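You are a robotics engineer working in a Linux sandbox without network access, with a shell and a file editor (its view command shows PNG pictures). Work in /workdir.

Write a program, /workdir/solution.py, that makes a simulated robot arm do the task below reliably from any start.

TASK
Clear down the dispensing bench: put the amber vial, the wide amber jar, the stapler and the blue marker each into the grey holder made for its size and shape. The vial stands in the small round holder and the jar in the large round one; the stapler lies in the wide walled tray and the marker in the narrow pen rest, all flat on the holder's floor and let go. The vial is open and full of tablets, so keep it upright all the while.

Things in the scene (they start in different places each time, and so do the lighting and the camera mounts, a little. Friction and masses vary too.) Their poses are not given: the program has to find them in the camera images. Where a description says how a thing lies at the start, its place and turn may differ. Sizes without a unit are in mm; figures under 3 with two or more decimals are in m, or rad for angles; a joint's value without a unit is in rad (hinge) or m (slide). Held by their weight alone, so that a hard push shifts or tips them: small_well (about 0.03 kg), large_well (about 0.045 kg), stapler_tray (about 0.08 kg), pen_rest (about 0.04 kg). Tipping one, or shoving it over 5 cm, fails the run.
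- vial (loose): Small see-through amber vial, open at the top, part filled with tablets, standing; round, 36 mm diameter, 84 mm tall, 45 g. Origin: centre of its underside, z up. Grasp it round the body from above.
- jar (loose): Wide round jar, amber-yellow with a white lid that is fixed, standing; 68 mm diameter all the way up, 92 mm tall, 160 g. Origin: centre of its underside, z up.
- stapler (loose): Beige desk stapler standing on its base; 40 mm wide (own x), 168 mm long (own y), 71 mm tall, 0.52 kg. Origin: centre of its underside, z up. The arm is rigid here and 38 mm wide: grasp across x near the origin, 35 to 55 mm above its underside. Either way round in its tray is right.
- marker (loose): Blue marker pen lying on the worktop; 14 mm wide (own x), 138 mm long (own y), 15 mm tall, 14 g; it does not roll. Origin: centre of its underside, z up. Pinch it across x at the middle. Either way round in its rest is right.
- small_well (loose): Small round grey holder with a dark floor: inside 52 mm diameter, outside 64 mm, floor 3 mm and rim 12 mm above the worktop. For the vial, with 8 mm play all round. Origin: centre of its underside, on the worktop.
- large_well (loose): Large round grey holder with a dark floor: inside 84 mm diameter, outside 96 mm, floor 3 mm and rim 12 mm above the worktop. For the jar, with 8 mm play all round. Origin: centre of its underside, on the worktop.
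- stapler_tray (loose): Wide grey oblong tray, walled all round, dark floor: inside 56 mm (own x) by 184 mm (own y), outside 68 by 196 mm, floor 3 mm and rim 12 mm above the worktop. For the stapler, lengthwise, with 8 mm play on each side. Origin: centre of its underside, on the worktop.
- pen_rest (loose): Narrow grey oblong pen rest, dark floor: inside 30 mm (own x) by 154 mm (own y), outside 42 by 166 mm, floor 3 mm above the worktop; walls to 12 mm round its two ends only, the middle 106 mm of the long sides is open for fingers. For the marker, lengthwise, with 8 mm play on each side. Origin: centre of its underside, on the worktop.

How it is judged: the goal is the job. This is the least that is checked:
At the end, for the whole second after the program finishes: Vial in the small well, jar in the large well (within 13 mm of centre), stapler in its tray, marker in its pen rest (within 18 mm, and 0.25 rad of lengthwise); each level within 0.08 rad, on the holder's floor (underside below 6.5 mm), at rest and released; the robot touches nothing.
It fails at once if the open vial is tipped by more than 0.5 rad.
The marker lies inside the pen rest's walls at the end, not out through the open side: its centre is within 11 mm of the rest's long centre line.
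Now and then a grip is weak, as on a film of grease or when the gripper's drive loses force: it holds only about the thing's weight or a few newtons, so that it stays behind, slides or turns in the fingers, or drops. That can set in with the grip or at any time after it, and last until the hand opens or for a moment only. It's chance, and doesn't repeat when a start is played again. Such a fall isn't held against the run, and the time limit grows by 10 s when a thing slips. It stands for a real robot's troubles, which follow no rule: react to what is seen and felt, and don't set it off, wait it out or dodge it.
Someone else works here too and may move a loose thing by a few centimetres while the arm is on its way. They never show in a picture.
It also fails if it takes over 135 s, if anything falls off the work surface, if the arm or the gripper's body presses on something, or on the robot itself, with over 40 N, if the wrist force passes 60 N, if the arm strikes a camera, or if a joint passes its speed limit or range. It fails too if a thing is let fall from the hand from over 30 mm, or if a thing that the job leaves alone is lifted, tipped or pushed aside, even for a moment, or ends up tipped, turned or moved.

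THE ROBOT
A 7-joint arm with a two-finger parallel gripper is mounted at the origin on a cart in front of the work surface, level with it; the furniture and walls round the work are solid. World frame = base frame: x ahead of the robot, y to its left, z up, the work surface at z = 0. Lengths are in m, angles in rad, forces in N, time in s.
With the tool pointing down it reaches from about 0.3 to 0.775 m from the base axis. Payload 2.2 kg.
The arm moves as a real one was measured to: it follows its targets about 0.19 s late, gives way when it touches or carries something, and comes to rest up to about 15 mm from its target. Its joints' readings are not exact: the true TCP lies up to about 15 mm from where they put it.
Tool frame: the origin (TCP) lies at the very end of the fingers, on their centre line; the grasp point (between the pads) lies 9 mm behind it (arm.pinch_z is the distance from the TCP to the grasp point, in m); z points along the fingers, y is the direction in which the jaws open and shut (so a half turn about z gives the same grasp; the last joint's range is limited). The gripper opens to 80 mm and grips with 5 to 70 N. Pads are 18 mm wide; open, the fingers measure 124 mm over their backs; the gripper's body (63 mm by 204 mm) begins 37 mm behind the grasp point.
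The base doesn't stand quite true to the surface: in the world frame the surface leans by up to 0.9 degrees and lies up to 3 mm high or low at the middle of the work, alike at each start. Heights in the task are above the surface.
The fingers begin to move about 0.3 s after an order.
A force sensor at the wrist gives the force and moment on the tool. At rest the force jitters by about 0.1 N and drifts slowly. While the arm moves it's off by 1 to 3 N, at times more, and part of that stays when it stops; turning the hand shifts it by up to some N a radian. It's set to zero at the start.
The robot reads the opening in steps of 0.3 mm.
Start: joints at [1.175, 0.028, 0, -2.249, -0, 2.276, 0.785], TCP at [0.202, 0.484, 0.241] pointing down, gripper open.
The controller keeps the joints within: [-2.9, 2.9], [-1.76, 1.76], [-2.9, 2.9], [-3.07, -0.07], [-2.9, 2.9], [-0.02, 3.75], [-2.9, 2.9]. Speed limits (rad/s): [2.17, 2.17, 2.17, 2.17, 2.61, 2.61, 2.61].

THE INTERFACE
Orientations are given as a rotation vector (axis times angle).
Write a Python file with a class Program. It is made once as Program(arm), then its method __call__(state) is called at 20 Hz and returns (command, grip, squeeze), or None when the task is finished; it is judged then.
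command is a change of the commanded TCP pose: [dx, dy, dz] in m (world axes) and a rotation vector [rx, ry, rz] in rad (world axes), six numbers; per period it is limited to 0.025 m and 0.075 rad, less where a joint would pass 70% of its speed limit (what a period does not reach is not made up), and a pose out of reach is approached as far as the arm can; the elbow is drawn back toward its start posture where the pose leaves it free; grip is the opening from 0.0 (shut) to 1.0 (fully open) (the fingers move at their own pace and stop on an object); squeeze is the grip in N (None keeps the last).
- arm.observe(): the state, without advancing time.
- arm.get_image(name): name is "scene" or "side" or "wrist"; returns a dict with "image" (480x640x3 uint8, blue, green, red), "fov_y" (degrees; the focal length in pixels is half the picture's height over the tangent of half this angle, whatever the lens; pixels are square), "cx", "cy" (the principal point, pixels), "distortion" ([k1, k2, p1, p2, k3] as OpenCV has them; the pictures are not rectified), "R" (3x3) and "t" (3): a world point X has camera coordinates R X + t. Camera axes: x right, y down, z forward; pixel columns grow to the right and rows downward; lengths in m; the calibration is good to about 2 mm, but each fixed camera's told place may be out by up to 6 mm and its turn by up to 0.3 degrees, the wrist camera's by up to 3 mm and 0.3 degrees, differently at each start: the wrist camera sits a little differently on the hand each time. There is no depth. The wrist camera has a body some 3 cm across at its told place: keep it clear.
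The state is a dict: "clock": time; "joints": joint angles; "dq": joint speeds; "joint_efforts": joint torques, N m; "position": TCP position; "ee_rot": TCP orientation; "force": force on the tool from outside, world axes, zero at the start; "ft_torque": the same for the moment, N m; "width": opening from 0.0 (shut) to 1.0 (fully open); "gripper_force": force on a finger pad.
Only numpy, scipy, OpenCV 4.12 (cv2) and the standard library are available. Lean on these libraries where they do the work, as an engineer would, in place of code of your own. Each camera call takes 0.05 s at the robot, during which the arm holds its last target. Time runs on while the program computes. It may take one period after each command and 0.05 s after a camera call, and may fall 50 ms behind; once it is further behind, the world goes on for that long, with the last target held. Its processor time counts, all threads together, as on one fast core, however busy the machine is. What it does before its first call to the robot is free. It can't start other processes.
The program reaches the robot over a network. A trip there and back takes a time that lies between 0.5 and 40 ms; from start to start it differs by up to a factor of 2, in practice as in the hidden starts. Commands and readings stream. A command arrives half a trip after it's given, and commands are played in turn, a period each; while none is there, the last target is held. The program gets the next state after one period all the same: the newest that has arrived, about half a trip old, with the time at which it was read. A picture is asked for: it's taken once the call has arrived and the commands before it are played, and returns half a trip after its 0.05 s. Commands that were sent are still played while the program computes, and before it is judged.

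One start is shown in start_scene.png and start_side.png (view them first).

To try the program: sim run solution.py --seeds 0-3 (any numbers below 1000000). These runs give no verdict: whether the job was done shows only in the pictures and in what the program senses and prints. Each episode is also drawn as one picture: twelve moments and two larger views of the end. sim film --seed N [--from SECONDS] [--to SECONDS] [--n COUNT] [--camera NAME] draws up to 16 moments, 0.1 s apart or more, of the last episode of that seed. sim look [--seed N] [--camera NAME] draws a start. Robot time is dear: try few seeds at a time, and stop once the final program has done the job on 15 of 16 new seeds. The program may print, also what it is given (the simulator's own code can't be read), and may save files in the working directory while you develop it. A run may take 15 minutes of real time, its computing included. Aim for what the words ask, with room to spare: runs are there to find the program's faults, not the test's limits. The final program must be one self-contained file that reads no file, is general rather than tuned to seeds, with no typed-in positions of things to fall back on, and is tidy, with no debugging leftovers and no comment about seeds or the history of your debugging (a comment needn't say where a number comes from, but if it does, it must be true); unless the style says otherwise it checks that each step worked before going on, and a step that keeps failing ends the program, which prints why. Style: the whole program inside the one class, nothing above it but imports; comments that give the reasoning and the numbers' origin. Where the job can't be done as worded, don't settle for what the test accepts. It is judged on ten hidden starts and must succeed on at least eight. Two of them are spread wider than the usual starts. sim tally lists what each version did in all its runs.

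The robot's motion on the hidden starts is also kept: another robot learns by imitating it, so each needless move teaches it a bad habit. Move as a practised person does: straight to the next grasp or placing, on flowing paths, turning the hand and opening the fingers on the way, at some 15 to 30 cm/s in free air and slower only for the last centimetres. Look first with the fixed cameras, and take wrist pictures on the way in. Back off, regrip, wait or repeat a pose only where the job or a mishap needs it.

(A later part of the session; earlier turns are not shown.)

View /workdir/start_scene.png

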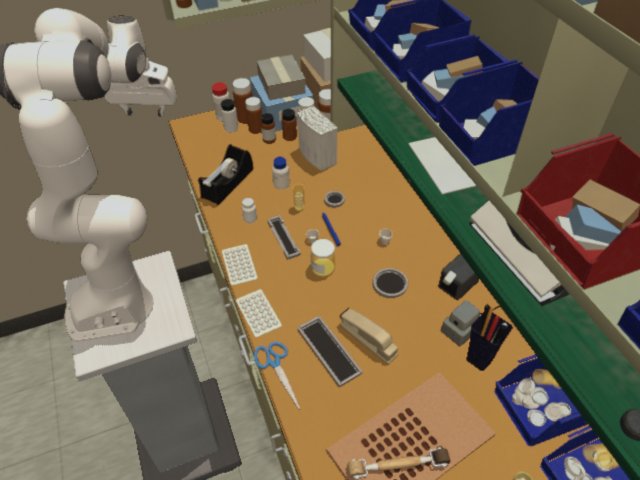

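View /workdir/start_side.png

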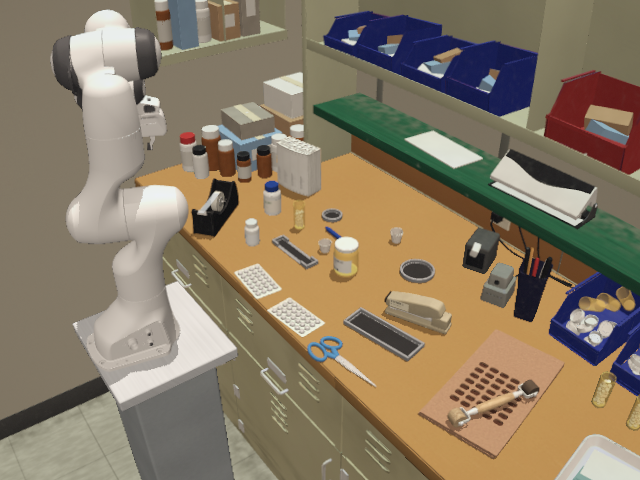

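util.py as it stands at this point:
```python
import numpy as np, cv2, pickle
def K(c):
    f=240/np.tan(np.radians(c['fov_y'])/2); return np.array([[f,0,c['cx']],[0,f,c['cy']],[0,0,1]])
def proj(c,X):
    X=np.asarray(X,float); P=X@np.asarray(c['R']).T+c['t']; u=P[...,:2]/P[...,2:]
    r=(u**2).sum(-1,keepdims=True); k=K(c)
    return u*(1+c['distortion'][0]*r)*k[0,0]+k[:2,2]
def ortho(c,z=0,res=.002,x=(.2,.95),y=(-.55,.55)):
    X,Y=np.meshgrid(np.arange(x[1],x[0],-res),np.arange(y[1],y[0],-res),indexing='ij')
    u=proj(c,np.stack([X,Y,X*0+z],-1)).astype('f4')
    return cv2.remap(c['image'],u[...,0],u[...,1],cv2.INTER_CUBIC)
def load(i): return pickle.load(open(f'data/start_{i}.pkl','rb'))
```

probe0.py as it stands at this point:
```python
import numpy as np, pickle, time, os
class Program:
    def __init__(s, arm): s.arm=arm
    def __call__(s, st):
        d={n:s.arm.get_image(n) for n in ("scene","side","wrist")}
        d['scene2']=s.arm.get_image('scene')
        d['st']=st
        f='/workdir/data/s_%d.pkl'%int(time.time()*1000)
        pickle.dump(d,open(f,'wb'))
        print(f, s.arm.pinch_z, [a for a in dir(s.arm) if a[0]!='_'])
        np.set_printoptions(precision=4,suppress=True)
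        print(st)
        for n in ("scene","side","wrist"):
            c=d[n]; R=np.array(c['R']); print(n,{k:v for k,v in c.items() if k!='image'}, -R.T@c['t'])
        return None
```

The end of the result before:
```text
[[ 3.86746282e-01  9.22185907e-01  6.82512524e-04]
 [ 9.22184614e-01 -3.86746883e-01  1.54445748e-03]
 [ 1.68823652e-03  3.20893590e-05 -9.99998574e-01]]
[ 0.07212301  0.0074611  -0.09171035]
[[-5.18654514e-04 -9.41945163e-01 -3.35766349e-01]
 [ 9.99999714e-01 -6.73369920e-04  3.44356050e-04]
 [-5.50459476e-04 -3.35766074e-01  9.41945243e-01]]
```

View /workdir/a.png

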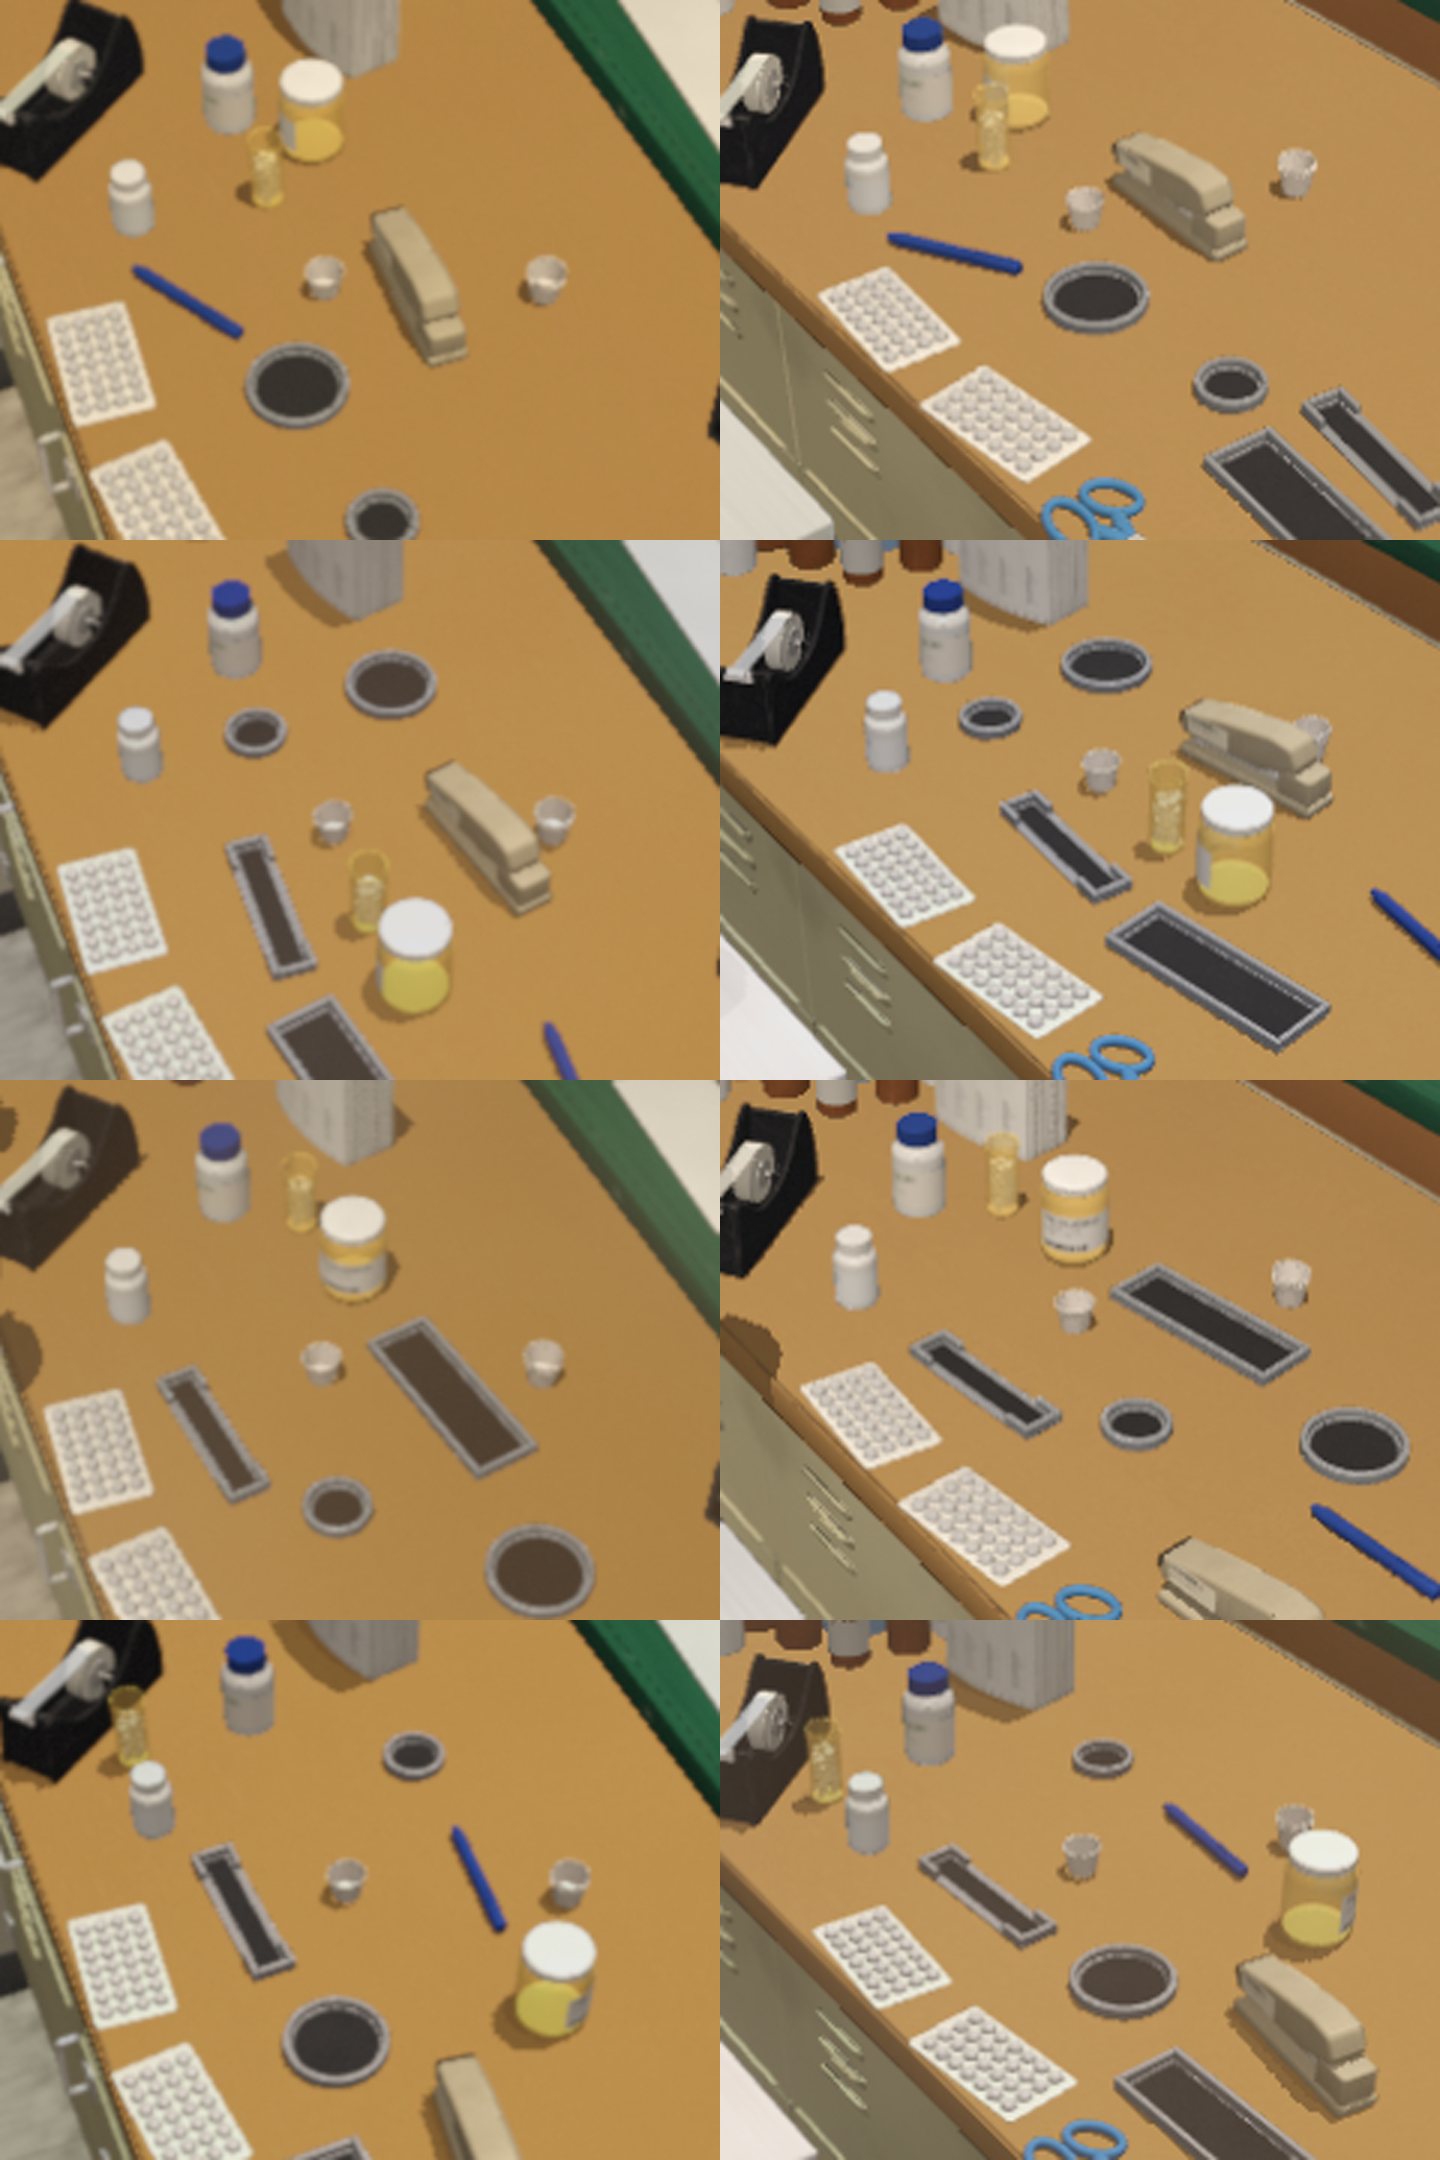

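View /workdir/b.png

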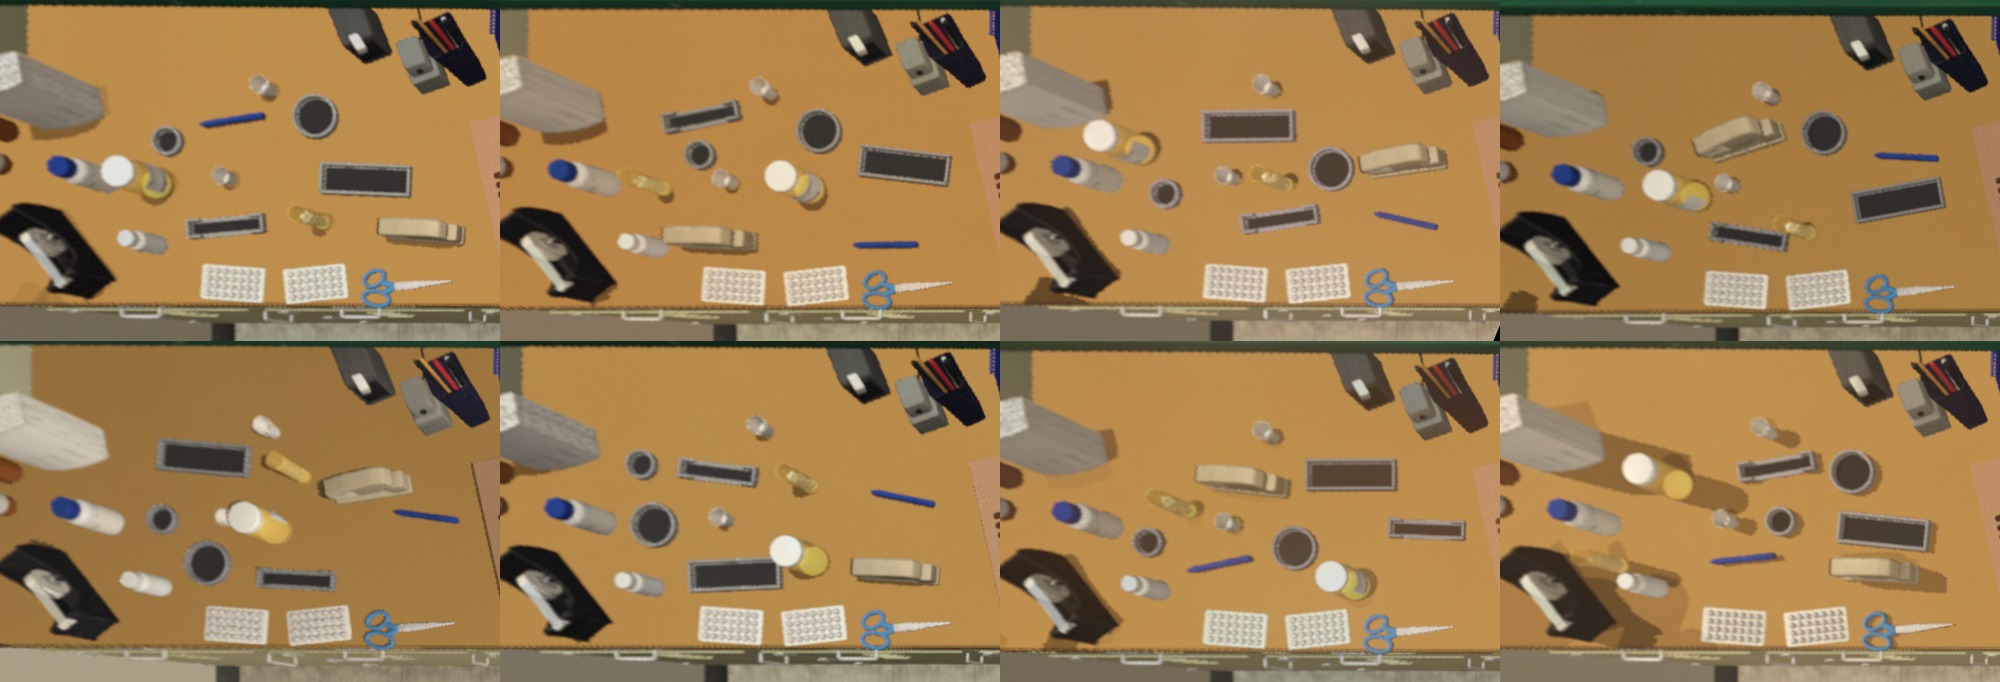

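```bash
cd /workdir; python3 - <<'E'
from util import *
D=[load(i) for i in range(24)]
rows=[]
for i in (23,20,11,10,14,9):
  r=[]
  for n in ('scene','side'):
    o=cv2.GaussianBlur(ortho(D[i][n],res=.002,x=(.35,.78),y=(-.45,.45)),(0,0),.8).astype('f4')+1
    L=np.log(o); L-=np.median(L.reshape(-1,3),0)
    g=L[...,1]-L[...,2]; b=L[...,0]-L[...,2]
    print(i,n,np.median(o.reshape(-1,3),0))
    f=np.stack([128+b*150,128+(g-.33*b)*700,128+L[...,2]*150],-1)
    r+=[o-1,f]
  rows.append(np.hstack(r))
cv2.imwrite('a.png',np.clip(np.vstack(rows),0,255))
# shelf front edge: green mask boundary, intersect planes
for i in range(4):
  P=[]
  for n in ('scene','side'):
    c=D[i][n]; im=c['image'].astype(int); m=((im[...,1]>im[...,2]*1.15)&(im[...,1]>im[...,0]*1.05)).astype('u1')
    m=cv2.morphologyEx(m,cv2.MORPH_OPEN,np.ones((3,3)))
    pts=[]
    for u in range(380,630,5):
        v=np.nonzero(m[:,u])[0]
        if len(v) and v.max()<475: pts.append((u,v.max()))
    if len(pts)<5: break
    q=cv2.undistortPoints(np.array(pts,'f4')[:,None],K(c),c['distortion'])[:,0]
    vx,vy,x0,y0=cv2.fitLine(q*500,cv2.DIST_HUBER,0,.01,.01).ravel()
    nrm=c['R'].T@np.cross([x0/500,y0/500,1],[vx,vy,0]); P.append((nrm,nrm@(-c['R'].T@c['t'])))
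  if len(P)==2:
   for y in (-.4,0,.4): print(np.linalg.solve([P[0][0],P[1][0],[0,1,0]],[P[0][1],P[1][1],y]).round(3),end=' ')
  print()
E
```

View /workdir/a.png

```text
23 scene [ 80. 144. 191.]
23 side [ 95. 157. 201.]
20 scene [ 65. 119. 157.]
20 side [ 71. 118. 154.]
11 scene [ 64. 120. 162.]
11 side [ 97. 152. 192.]
10 scene [ 74. 134. 178.]
10 side [ 85. 137. 177.]
14 scene [ 76. 134. 175.]
14 side [ 84. 141. 182.]
9 scene [ 78. 143. 188.]
9 side [ 90. 148. 190.]
[ 0.803 -0.4    0.209] [0.81  0.    0.207] [0.817 0.4   0.205] 
[ 0.801 -0.4    0.217] [0.804 0.    0.218] [0.806 0.4   0.219] 
[ 0.782 -0.4    0.24 ] [0.783 0.    0.243] [0.785 0.4   0.245] 
[ 0.793 -0.4    0.224] [0.794 0.    0.225] [0.795 0.4   0.225] 
[ WARN:0@0.224] global loadsave.cpp:1063 imwrite_ Unsupported depth image for selected encoder is fallbacked to CV_8U.
```

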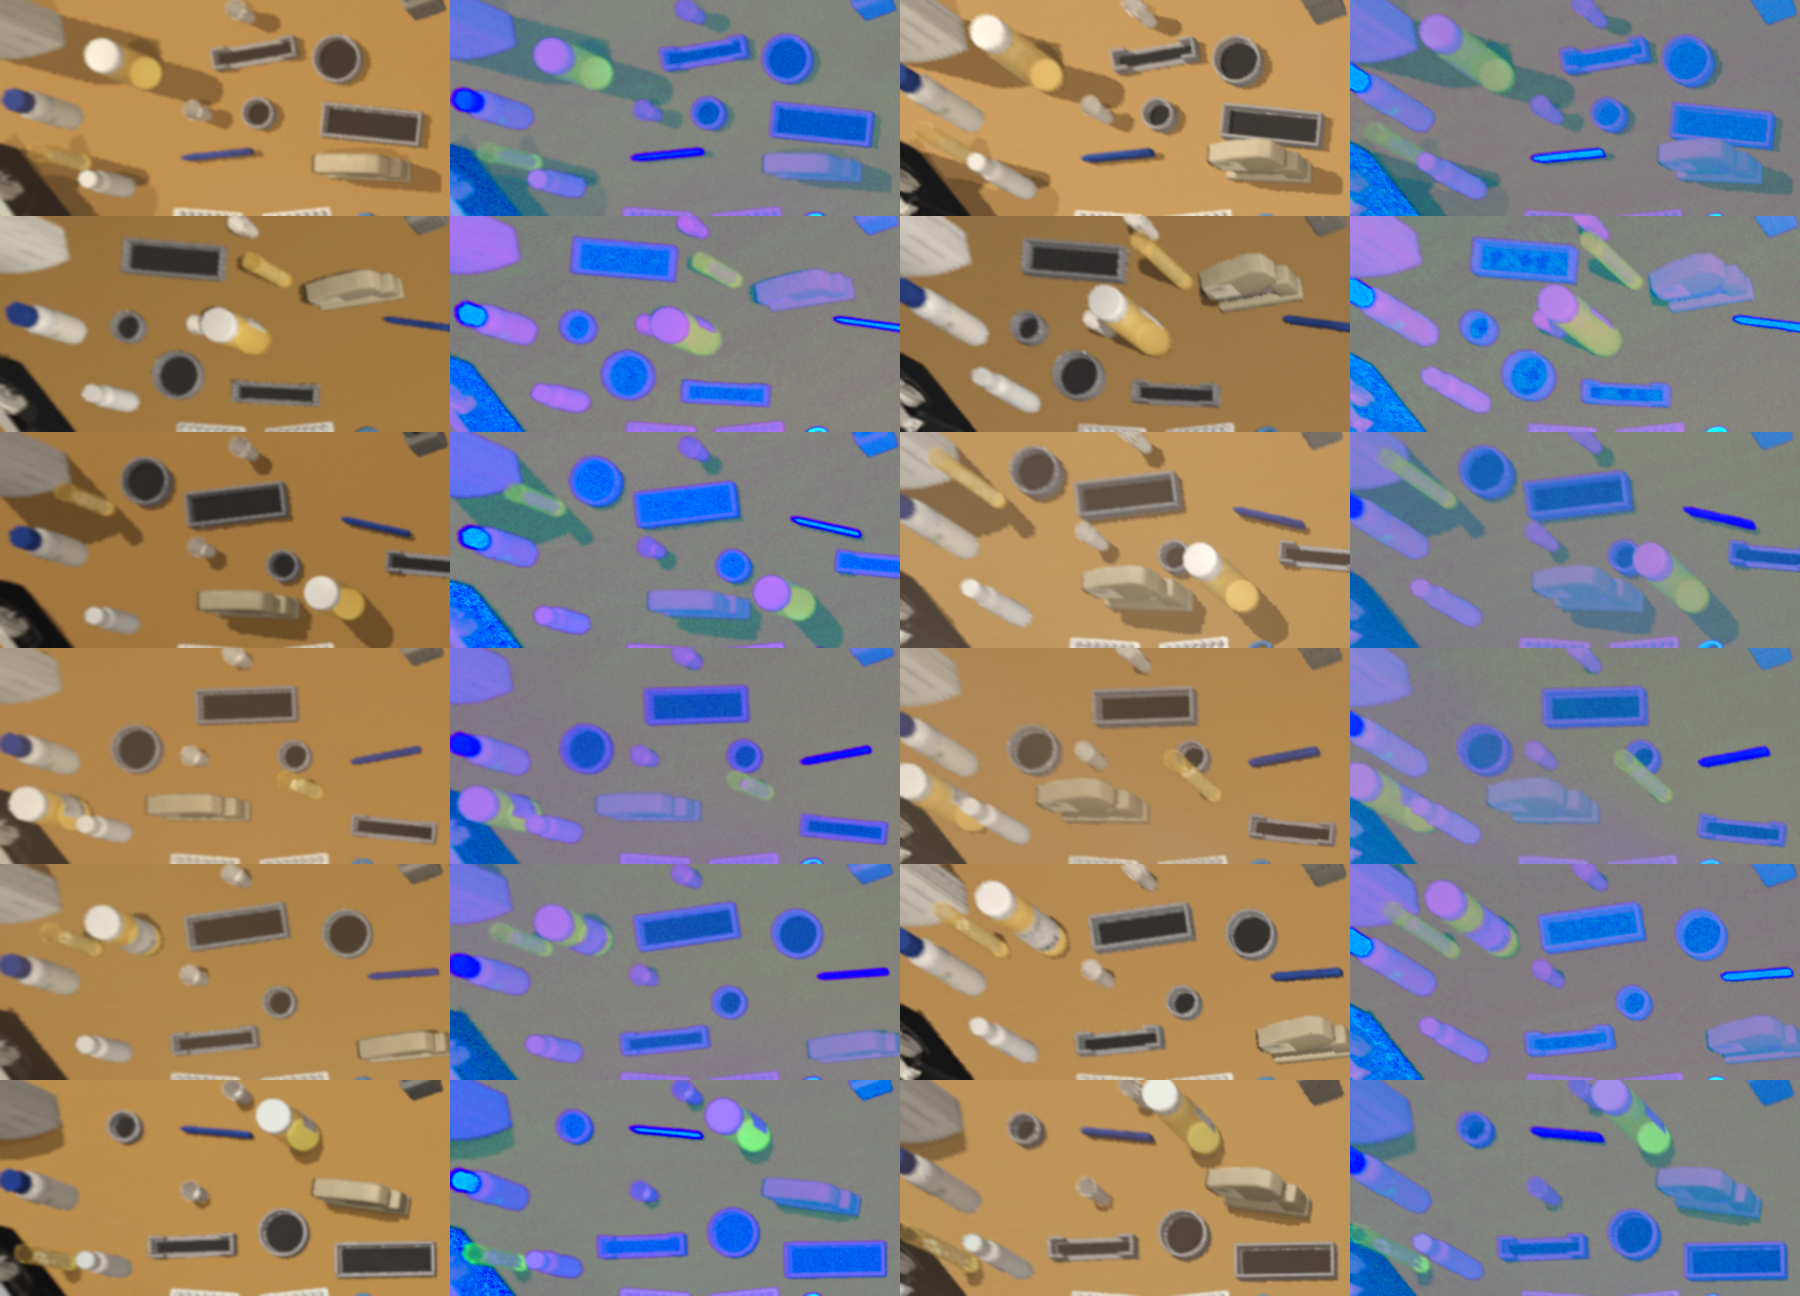

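```bash
cd /workdir; cat > glob_det.py <<'E'
from util import *
import time
def feats(c):
    im=cv2.GaussianBlur(c['image'],(0,0),.7).astype('f4')+6
    L=cv2.log(im)
    X,Y=np.meshgrid(np.linspace(.38,.75,25),np.linspace(-.45,.35,40))
    u=proj(c,np.stack([X,Y,0*X],-1)).reshape(-1,2).astype(int)
    t=np.median(L[u[:,1],u[:,0]],0); L-=t
    s=t[2]-t[0]
    b=(L[...,0]-L[...,2])/s
    y=(L[...,1]-L[...,2])-b*(t[2]-t[1])
    return np.dstack([b,y,L[...,1]])
def ramp(v,a,b): return np.clip((v-a)/(b-a),0,1)
res=.003
xs=np.arange(.28,.84,res); ys=np.arange(-.60,.50,res)
X,Y=np.meshgrid(xs,ys,indexing='ij')
def plan(c,m,z):
    key=('map',z)
    if key not in c: c[key]=proj(c,np.stack([X,Y,0*X+z],-1)).astype('f4')
    return cv2.remap(m,c[key],None,cv2.INTER_LINEAR)
def sdf(w,l,a):
    n=int((max(w,l or 0)/2+.025)/res); g=np.arange(-n,n+1)*res; x,y=np.meshgrid(g,g,indexing='ij')
    if not l: return np.hypot(x,y)-w/2
    return np.maximum(abs(x*np.cos(a)+y*np.sin(a))-w/2,abs(-x*np.sin(a)+y*np.cos(a))-l/2)
def band(d,a,b): k=((d>a)&(d<=b)).astype('f4'); return k/k.sum()
def F(m,k): return cv2.filter2D(m,-1,k,borderType=cv2.BORDER_CONSTANT)
SZ=dict(small_well=(.064,0),large_well=(.096,0),stapler_tray=(.068,.196),pen_rest=(.042,.166),marker=(.014,.138),stapler=(.04,.168),jar=(.068,0),vial=(.036,0))
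def detect(cams):
    for c in cams:
        b,y,l=cv2.split(feats(c))
        c['m']=dict(grey=ramp(b,.12,.3)*ramp(l,.15,0.)*ramp(b,1.5,1.2),dark=ramp(l,-.3,-.55)*ramp(b,.12,.3)*ramp(b,1.5,1.2),blue=ramp(b,.95,1.25)*ramp(l,-.1,-.3),
          white=ramp(b,.5,.75)*ramp(l,.2,.35),beige=ramp(b,.15,.3)*ramp(b,.8,.65)*ramp(l,-.45,-.25),amber=ramp(y,.015,.05)*ramp(b,.6,.4)*ramp(l,-.9,-.6),
          top=ramp(b,.15,.3)*ramp(b,.8,.65)*ramp(l,0.05,.2),table=ramp(b,.3,.12))
    def both(k,z): return sum(plan(c,c['m'][k],z) for c in cams)/2
    out={}
    for n,(w,l) in SZ.items():
        if n=='marker': parts=[(both('blue',.008),lambda d:band(d,-1,0)-band(d,.006,.016))]
        elif n=='jar': parts=[(both('white',.09),lambda d:band(d,-1,0)-.5*band(d,.006,.016)),(both('amber',.02),lambda d:.3*band(d,-1,0))]
        elif n=='stapler': parts=[((both('beige',.035)+both('top',.06))/2,lambda d:band(d,-1,0)-.5*band(d,.012,.024))]
        elif n=='vial':
            for c in cams:
                j=out['jar'];a=np.linspace(0,6.28,20)
                P=np.array([[j[0]+.04*np.cos(t),j[1]+.04*np.sin(t),z] for t in a for z in (0,.092)])
                cv2.fillConvexPoly(c['m']['amber'],cv2.convexHull(proj(c,P).round().astype('i4')),.2)
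            parts=[(sum(both('amber',z) for z in (.008,.02,.035,.06,.075))/5,lambda d:band(d,-1,0)-.5*band(d,.01,.024))]
        else: parts=[(both('dark',.008),lambda d:.6*band(d,-1,-.008)-.6*band(d,-.002,.012)),(both('grey',.008),lambda d:.4*band(d,-.012,0)-.4*band(d,.005,.015))]
        best=[]
        for a in (np.arange(-1.5708,1.57,.1309) if l else [0]):
            d=sdf(w,l,a); best.append(sum(F(m,k(d)) for m,k in parts))
        S=np.array(best); S[:,(X<.35)|(X>.77)|(Y<-.52)|(Y>.42)]=-1
        k,i,j=np.unravel_index(S.argmax(),S.shape); s=S[k,i,j]
        S[:,np.hypot(X-xs[i],Y-ys[j])<max(.06,l*.7)]=-1
        out[n]=(xs[i],ys[j],-1.5708+.1309*k if l else 0,s,S.max())
    return out
if __name__=='__main__':
    cv2.setNumThreads(1)
    ims=[];allo={}
    for i in range(24):
        d=load(i);t=time.process_time();o=detect([d['scene'],d['side']]);allo[i]=o
        print(i,'%.2f'%(time.process_time()-t),' '.join('%s %.2f/%.2f'%(n[:9],v[3],v[4]) for n,v in o.items()))
        im=ortho(d['scene'],res=.0022,x=(.3,.8))
        for n,v in o.items():
            w,l=SZ[n];c=((.55-v[1])/.0022,(.8-v[0])/.0022)
            if l: cv2.polylines(im,[cv2.boxPoints((c,(l/.0022,w/.0022),-np.degrees(v[2]))).round().astype('i4')],True,(0,255,0))
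            else: cv2.circle(im,(round(c[0]),round(c[1])),round(w/.0044),(0,0,255))
        ims.append(im)
    pickle.dump(allo,open('data/det.pkl','wb'))
    cv2.imwrite('a.png',np.vstack([np.hstack(ims[i*4:i*4+4]) for i in range(6)]))
E
python3 glob_det.py
```

View /workdir/a.png

```text
0 0.59 small_wel 0.70/0.57 large_wel 0.76/0.49 stapler_t 0.77/0.50 pen_rest 0.62/0.50 marker 0.72/0.29 stapler 0.70/0.25 jar 0.86/0.26 vial 0.31/0.16
1 0.51 small_wel 0.76/0.59 large_wel 0.80/0.49 stapler_t 0.85/0.50 pen_rest 0.76/0.45 marker 0.75/0.28 stapler 0.69/0.23 jar 1.07/0.41 vial 0.45/0.21
2 0.49 small_wel 0.69/0.51 large_wel 0.78/0.49 stapler_t 0.70/0.54 pen_rest 0.66/0.50 marker 0.68/0.29 stapler 0.64/0.26 jar 1.05/0.25 vial 0.42/0.21
3 0.47 small_wel 0.74/0.59 large_wel 0.78/0.50 stapler_t 0.84/0.53 pen_rest 0.75/0.50 marker 0.80/0.29 stapler 0.68/0.28 jar 1.10/0.37 vial 0.35/0.15
4 0.48 small_wel 0.72/0.60 large_wel 0.80/0.52 stapler_t 0.86/0.54 pen_rest 0.75/0.48 marker 0.69/0.28 stapler 0.66/0.26 jar 1.07/0.19 vial 0.47/0.24
5 0.46 small_wel 0.71/0.57 large_wel 0.84/0.53 stapler_t 0.85/0.53 pen_rest 0.77/0.47 marker 0.75/0.30 stapler 0.69/0.23 jar 1.01/0.18 vial 0.39/0.22
6 0.47 small_wel 0.69/0.58 large_wel 0.74/0.52 stapler_t 0.84/0.55 pen_rest 0.71/0.50 marker 0.77/0.25 stapler 0.57/0.24 jar 1.06/0.24 vial 0.39/0.21
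7 0.48 small_wel 0.78/0.58 large_wel 0.79/0.53 stapler_t 0.85/0.55 pen_rest 0.80/0.49 marker 0.77/0.28 stapler 0.59/0.23 jar 0.91/0.18 vial 0.41/0.24
8 0.49 small_wel 0.67/0.56 large_wel 0.75/0.46 stapler_t 0.76/0.49 pen_rest 0.64/0.53 marker 0.60/0.29 stapler 0.60/0.24 jar 0.99/0.29 vial 0.46/0.25
9 0.49 small_wel 0.70/0.57 large_wel 0.80/0.49 stapler_t 0.82/0.47 pen_rest 0.66/0.49 marker 0.63/0.27 stapler 0.66/0.23 jar 1.02/0.20 vial 0.38/0.24
10 0.47 small_wel 0.63/0.55 large_wel 0.64/0.47 stapler_t 0.77/0.50 pen_rest 0.72/0.53 marker 0.67/0.27 stapler 0.72/0.27 jar 0.98/0.35 vial 0.55/0.26
11 0.49 small_wel 0.57/0.46 large_wel 0.69/0.45 stapler_t 0.67/0.53 pen_rest 0.67/0.49 marker 0.51/0.27 stapler 0.67/0.26 jar 0.98/0.40 vial 0.52/0.26
12 0.48 small_wel 0.72/0.52 large_wel 0.71/0.49 stapler_t 0.75/0.48 pen_rest 0.65/0.46 marker 0.68/0.30 stapler 0.63/0.25 jar 1.02/0.39 vial 0.34/0.26
13 0.50 small_wel 0.82/0.56 large_wel 0.80/0.51 stapler_t 0.85/0.54 pen_rest 0.73/0.51 marker 0.73/0.32 stapler 0.66/0.23 jar 1.12/0.37 vial 0.46/0.23
14 0.50 small_wel 0.70/0.53 large_wel 0.79/0.47 stapler_t 0.76/0.48 pen_rest 0.68/0.51 marker 0.70/0.28 stapler 0.75/0.24 jar 0.83/0.36 vial 0.47/0.25
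15 0.49 small_wel 0.73/0.57 large_wel 0.81/0.52 stapler_t 0.80/0.53 pen_rest 0.70/0.49 marker 0.53/0.32 stapler 0.59/0.23 jar 1.07/0.28 vial 0.49/0.32
16 0.51 small_wel 0.76/0.55 large_wel 0.81/0.51 stapler_t 0.83/0.53 pen_rest 0.73/0.48 marker 0.86/0.29 stapler 0.68/0.26 jar 0.94/0.22 vial 0.48/0.23
17 0.51 small_wel 0.70/0.56 large_wel 0.79/0.49 stapler_t 0.82/0.51 pen_rest 0.64/0.48 marker 0.70/0.28 stapler 0.69/0.32 jar 0.87/0.38 vial 0.57/0.34
18 0.51 small_wel 0.63/0.54 large_wel 0.75/0.47 stapler_t 0.80/0.48 pen_rest 0.71/0.50 marker 0.64/0.29 stapler 0.69/0.22 jar 0.84/0.33 vial 0.24/0.16
19 0.51 small_wel 0.57/0.54 large_wel 0.81/0.52 stapler_t 0.80/0.54 pen_rest 0.75/0.50 marker 0.59/0.32 stapler 0.61/0.24 jar 0.96/0.37 vial 0.59/0.25
20 0.51 small_wel 0.66/0.54 large_wel 0.77/0.47 stapler_t 0.78/0.54 pen_rest 0.74/0.55 marker 0.82/0.29 stapler 0.73/0.25 jar 1.12/0.64 vial 0.80/0.39
21 0.49 small_wel 0.49/0.45 large_wel 0.60/0.44 stapler_t 0.64/0.45 pen_rest 0.46/0.45 marker 0.35/0.32 stapler 0.65/0.20 jar 0.96/0.35 vial 0.44/0.28
22 0.51 small_wel 0.74/0.55 large_wel 0.75/0.51 stapler_t 0.85/0.55 pen_rest 0.77/0.51 marker 0.62/0.28 stapler 0.62/0.22 jar 0.93/0.22 vial 0.42/0.21
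23 0.49 small_wel 0.78/0.61 large_wel 0.83/0.49 stapler_t 0.84/0.53 pen_rest 0.65/0.53 marker 0.70/0.29 stapler 0.69/0.20 jar 1.06/0.35 vial 0.39/0.26
```

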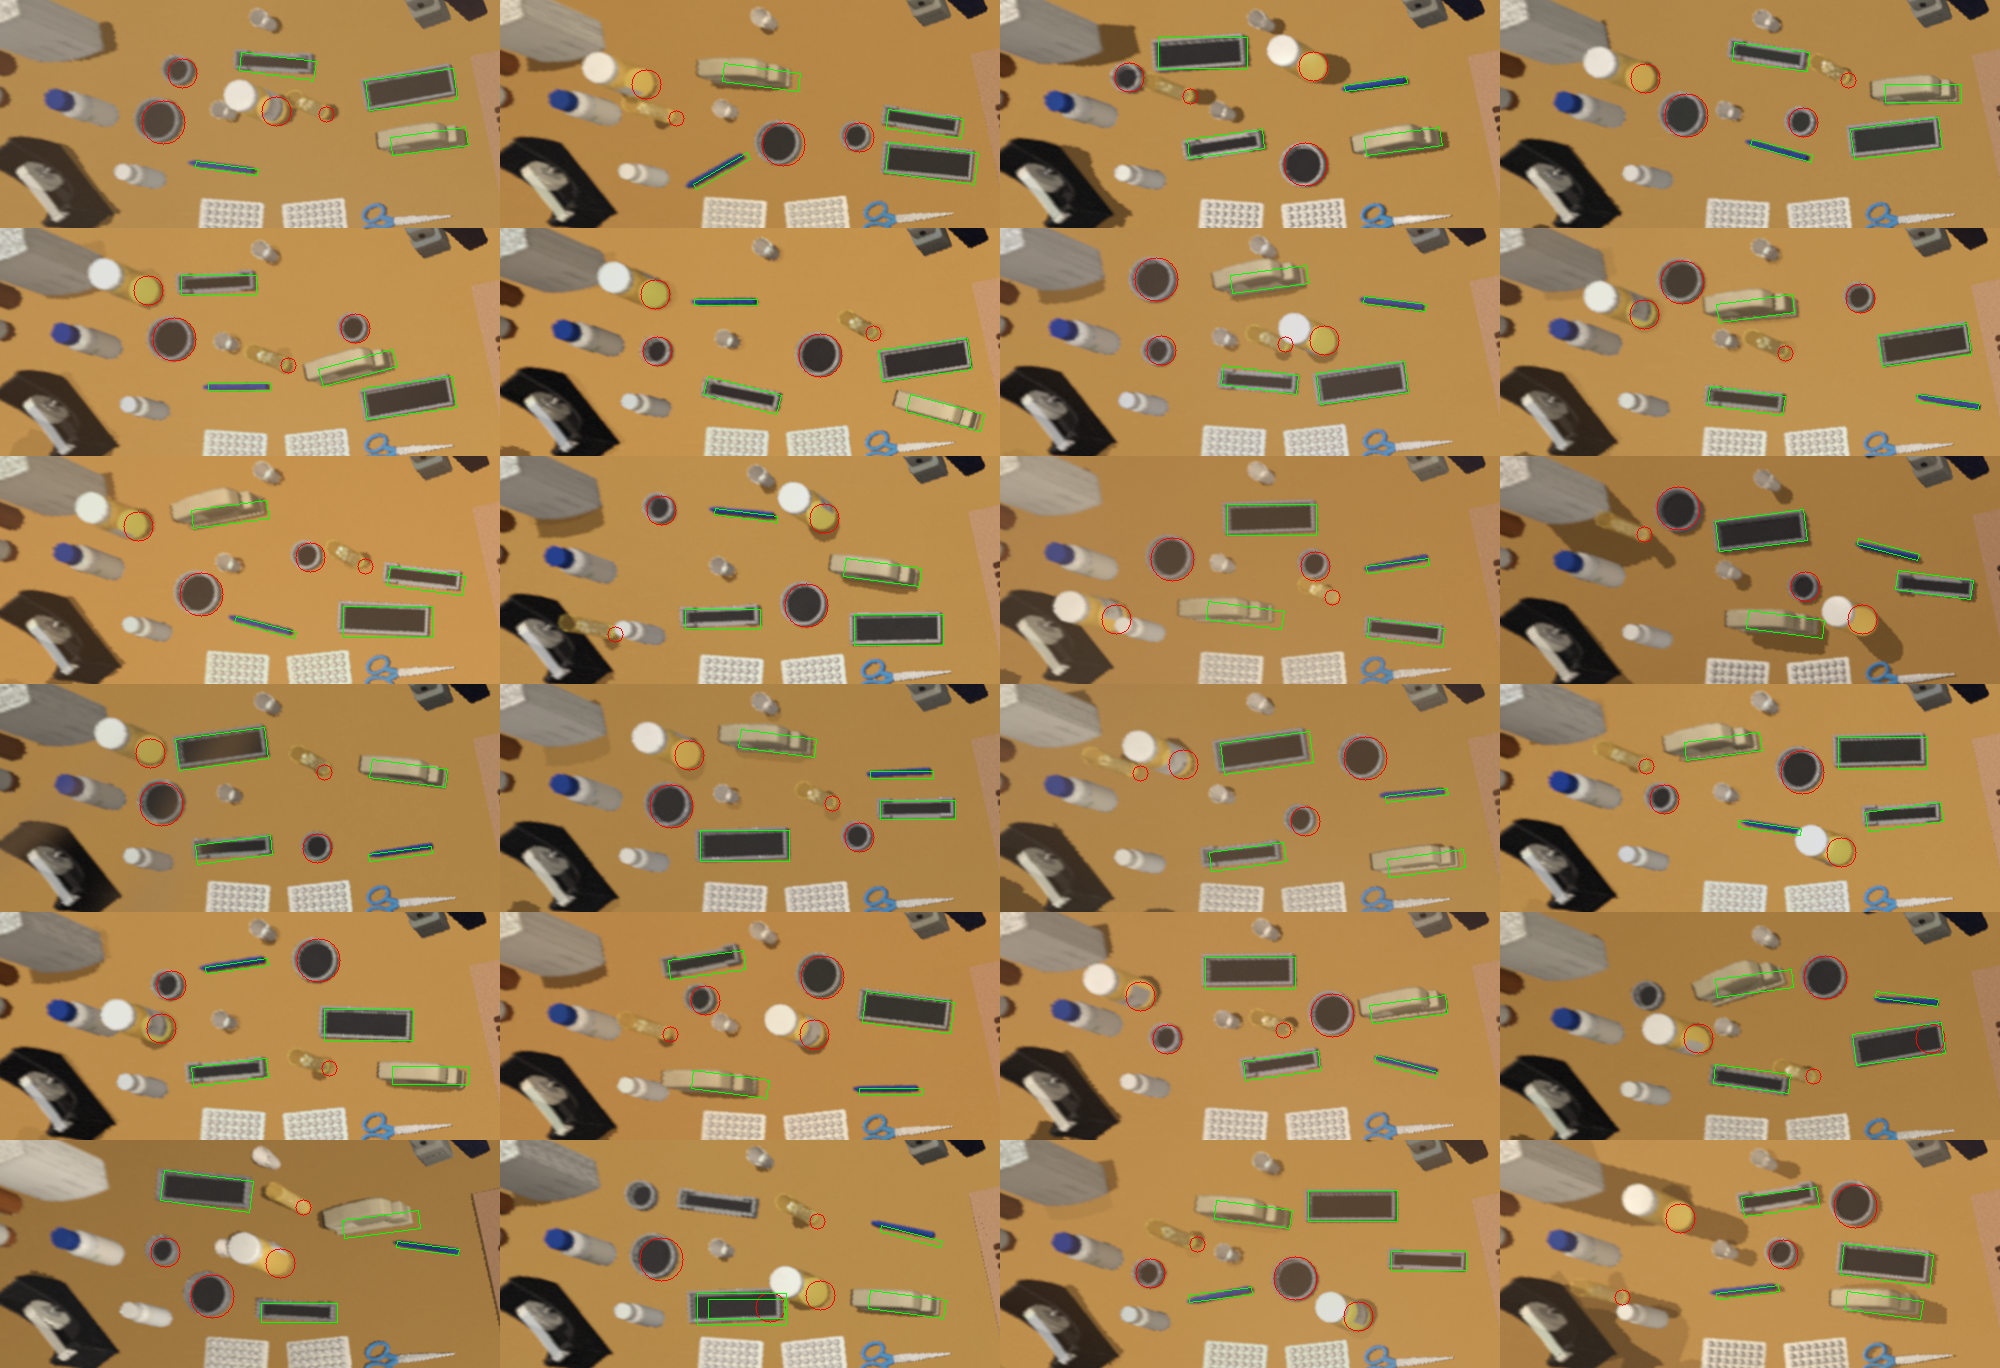

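```bash
cd /workdir; (cat util.py; sed -e '/^from util/d' -e '/^if __name__/,$d' glob_det.py; cat <<'E'
from scipy.spatial.transform import Rotation as Ro
class Program:
    def __init__(s,arm): s.arm=arm; s.g=s.run(); s.log=[]; s.ims=[]
    def __call__(s,st):
        s.st=st
        return next(s.g,None)
    def go(s,p,yaw,T,tag,every=4):
        p0,y0=s.p.copy(),s.yaw; n=int(T*20)
        for i in range(1,n+1):
            u=i/n; u=u*u*(3-2*u); q=p0+(np.array(p)-p0)*u; y=y0+(yaw-y0)*u
            c=np.r_[q-s.p,0,0,y-s.yaw]; s.p,s.yaw=q,y
            s.log.append((s.st,q,y))
            yield c,1,None
            if i%every==0:
                im=s.arm.get_image('wrist'); s.ims.append((tag,im,s.st,s.arm.observe()))
    def run(s):
        cams=[s.arm.get_image(n) for n in('scene','side')]
        o=detect([dict(c) for c in cams])
        s.p=s.st['position'].copy(); R=Ro.from_rotvec(s.st['ee_rot']).as_matrix(); s.yaw=np.arctan2(R[1,0],R[0,0])
        for n in sorted(o,key=lambda n:-o[n][1]):
            x,y,a=o[n][:3]; x=min(x,.655)
            yield from s.go([x,y,.17],np.pi/2+a,.6+np.hypot(x-s.p[0],y-s.p[1])/.25,n)
            yield from s.go([x,y,.12 if n in('jar','vial','stapler') else .08],np.pi/2+a,.6,n)
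            yield from s.go(s.p,s.yaw,.6,n,12)
        f='/workdir/data/s_%d.pkl'%int(time.time()*1000)
        pickle.dump(dict(cams=cams,o=o,log=s.log,ims=s.ims),open(f,'wb')); print(f)
E
) > probe1.py
cat > ren.py <<'E'
import re,os,sys
t=open(sys.argv[1]).read()
for blk in re.split(r'(?m)^(?=seed \d+:)',t):
    m=re.match(r'seed (\d+):.*?(/workdir/data/s_\d+.pkl)',blk,re.S)
    if m and os.path.exists(m[2]): os.rename(m[2],'data/%s_%s.pkl'%(sys.argv[2],m[1]))
E
time sim run probe1.py --seeds 10,20,23 | tee out1.txt; python3 ren.py out1.txt hover
python3 - <<'E'
from util import *
rows=[]
for s in (10,20,23):
    d=pickle.load(open(f'data/hover_{s}.pkl','rb'))
    last={t:im['image'] for t,im,_,_ in d['ims']}
    L=[cv2.resize(last[n],None,fx=.75,fy=.75,interpolation=cv2.INTER_AREA) for n in d['o']]
    rows+=[np.hstack(L[:4]),np.hstack(L[4:])]
cv2.imwrite('a.png',np.vstack(rows))
E
```

View /workdir/a.png

```text
seed 10: stopped at 27.32 s: the program stopped with an error, or used up its computing time (27.32 s, 0.58 s of it while the program computed)
  peaks (forces smoothed over 0.04 s; joint_speed as a share of its limit): {'wrist_N': 1.07, 'joint_speed': 0.3}
  printed:
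    Traceback (most recent call last):
      File "/workdir/probe1.py", line 71, in __call__
        return next(s.g,None)
      File "/workdir/probe1.py", line 91, in run
        pickle.dump(dict(cams=cams,o=o,log=s.log,ims=s.ims),open(f,'wb')); print(f)
        ~~~~~~~~~~~^^^^^^^^^^^^^^^^^^^^^^^^^^^^^^^^^^^^^^^^^^^^^^^^^^^^^^
    OSError: [Errno 27] File too large
seed 20: stopped at 29.27 s: the program stopped with an error, or used up its computing time (29.27 s, 0.57 s of it while the program computed)
  peaks (forces smoothed over 0.04 s; joint_speed as a share of its limit): {'wrist_N': 1.23, 'joint_speed': 0.31}; upsets: ['vial was moved 26 mm at 7.1 s']
  printed:
    Traceback (most recent call last):
      File "/workdir/probe1.py", line 71, in __call__
        return next(s.g,None)
      File "/workdir/probe1.py", line 91, in run
        pickle.dump(dict(cams=cams,o=o,log=s.log,ims=s.ims),open(f,'wb')); print(f)
        ~~~~~~~~~~~^^^^^^^^^^^^^^^^^^^^^^^^^^^^^^^^^^^^^^^^^^^^^^^^^^^^^^
    OSError: [Errno 27] File too large
seed 23: stopped at 29.26 s: the program stopped with an error, or used up its computing time (29.26 s, 0.55 s of it while the program computed)
  peaks (forces smoothed over 0.04 s; joint_speed as a share of its limit): {'wrist_N': 1.19, 'joint_speed': 0.28}; upsets: ['vial was moved 27 mm at 2.1 s']
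  printed:
    Traceback (most recent call last):
      File "/workdir/probe1.py", line 71, in __call__
        return next(s.g,None)
      File "/workdir/probe1.py", line 91, in run
        pickle.dump(dict(cams=cams,o=o,log=s.log,ims=s.ims),open(f,'wb')); print(f)
        ~~~~~~~~~~~^^^^^^^^^^^^^^^^^^^^^^^^^^^^^^^^^^^^^^^^^^^^^^^^^^^^^^
    OSError: [Errno 27] File too large
seed 10 drawn, picture: /workdir/pics/film_29_10.png
seed 20 drawn, picture: /workdir/pics/film_29_20.png
seed 23 drawn, picture: /workdir/pics/film_29_23.png
3 run

real	0m34.011s
user	0m0.023s
sys	0m0.004s
Traceback (most recent call last):
  File "<stdin>", line 4, in <module>
FileNotFoundError: [Errno 2] No such file or directory: 'data/hover_10.pkl'
```

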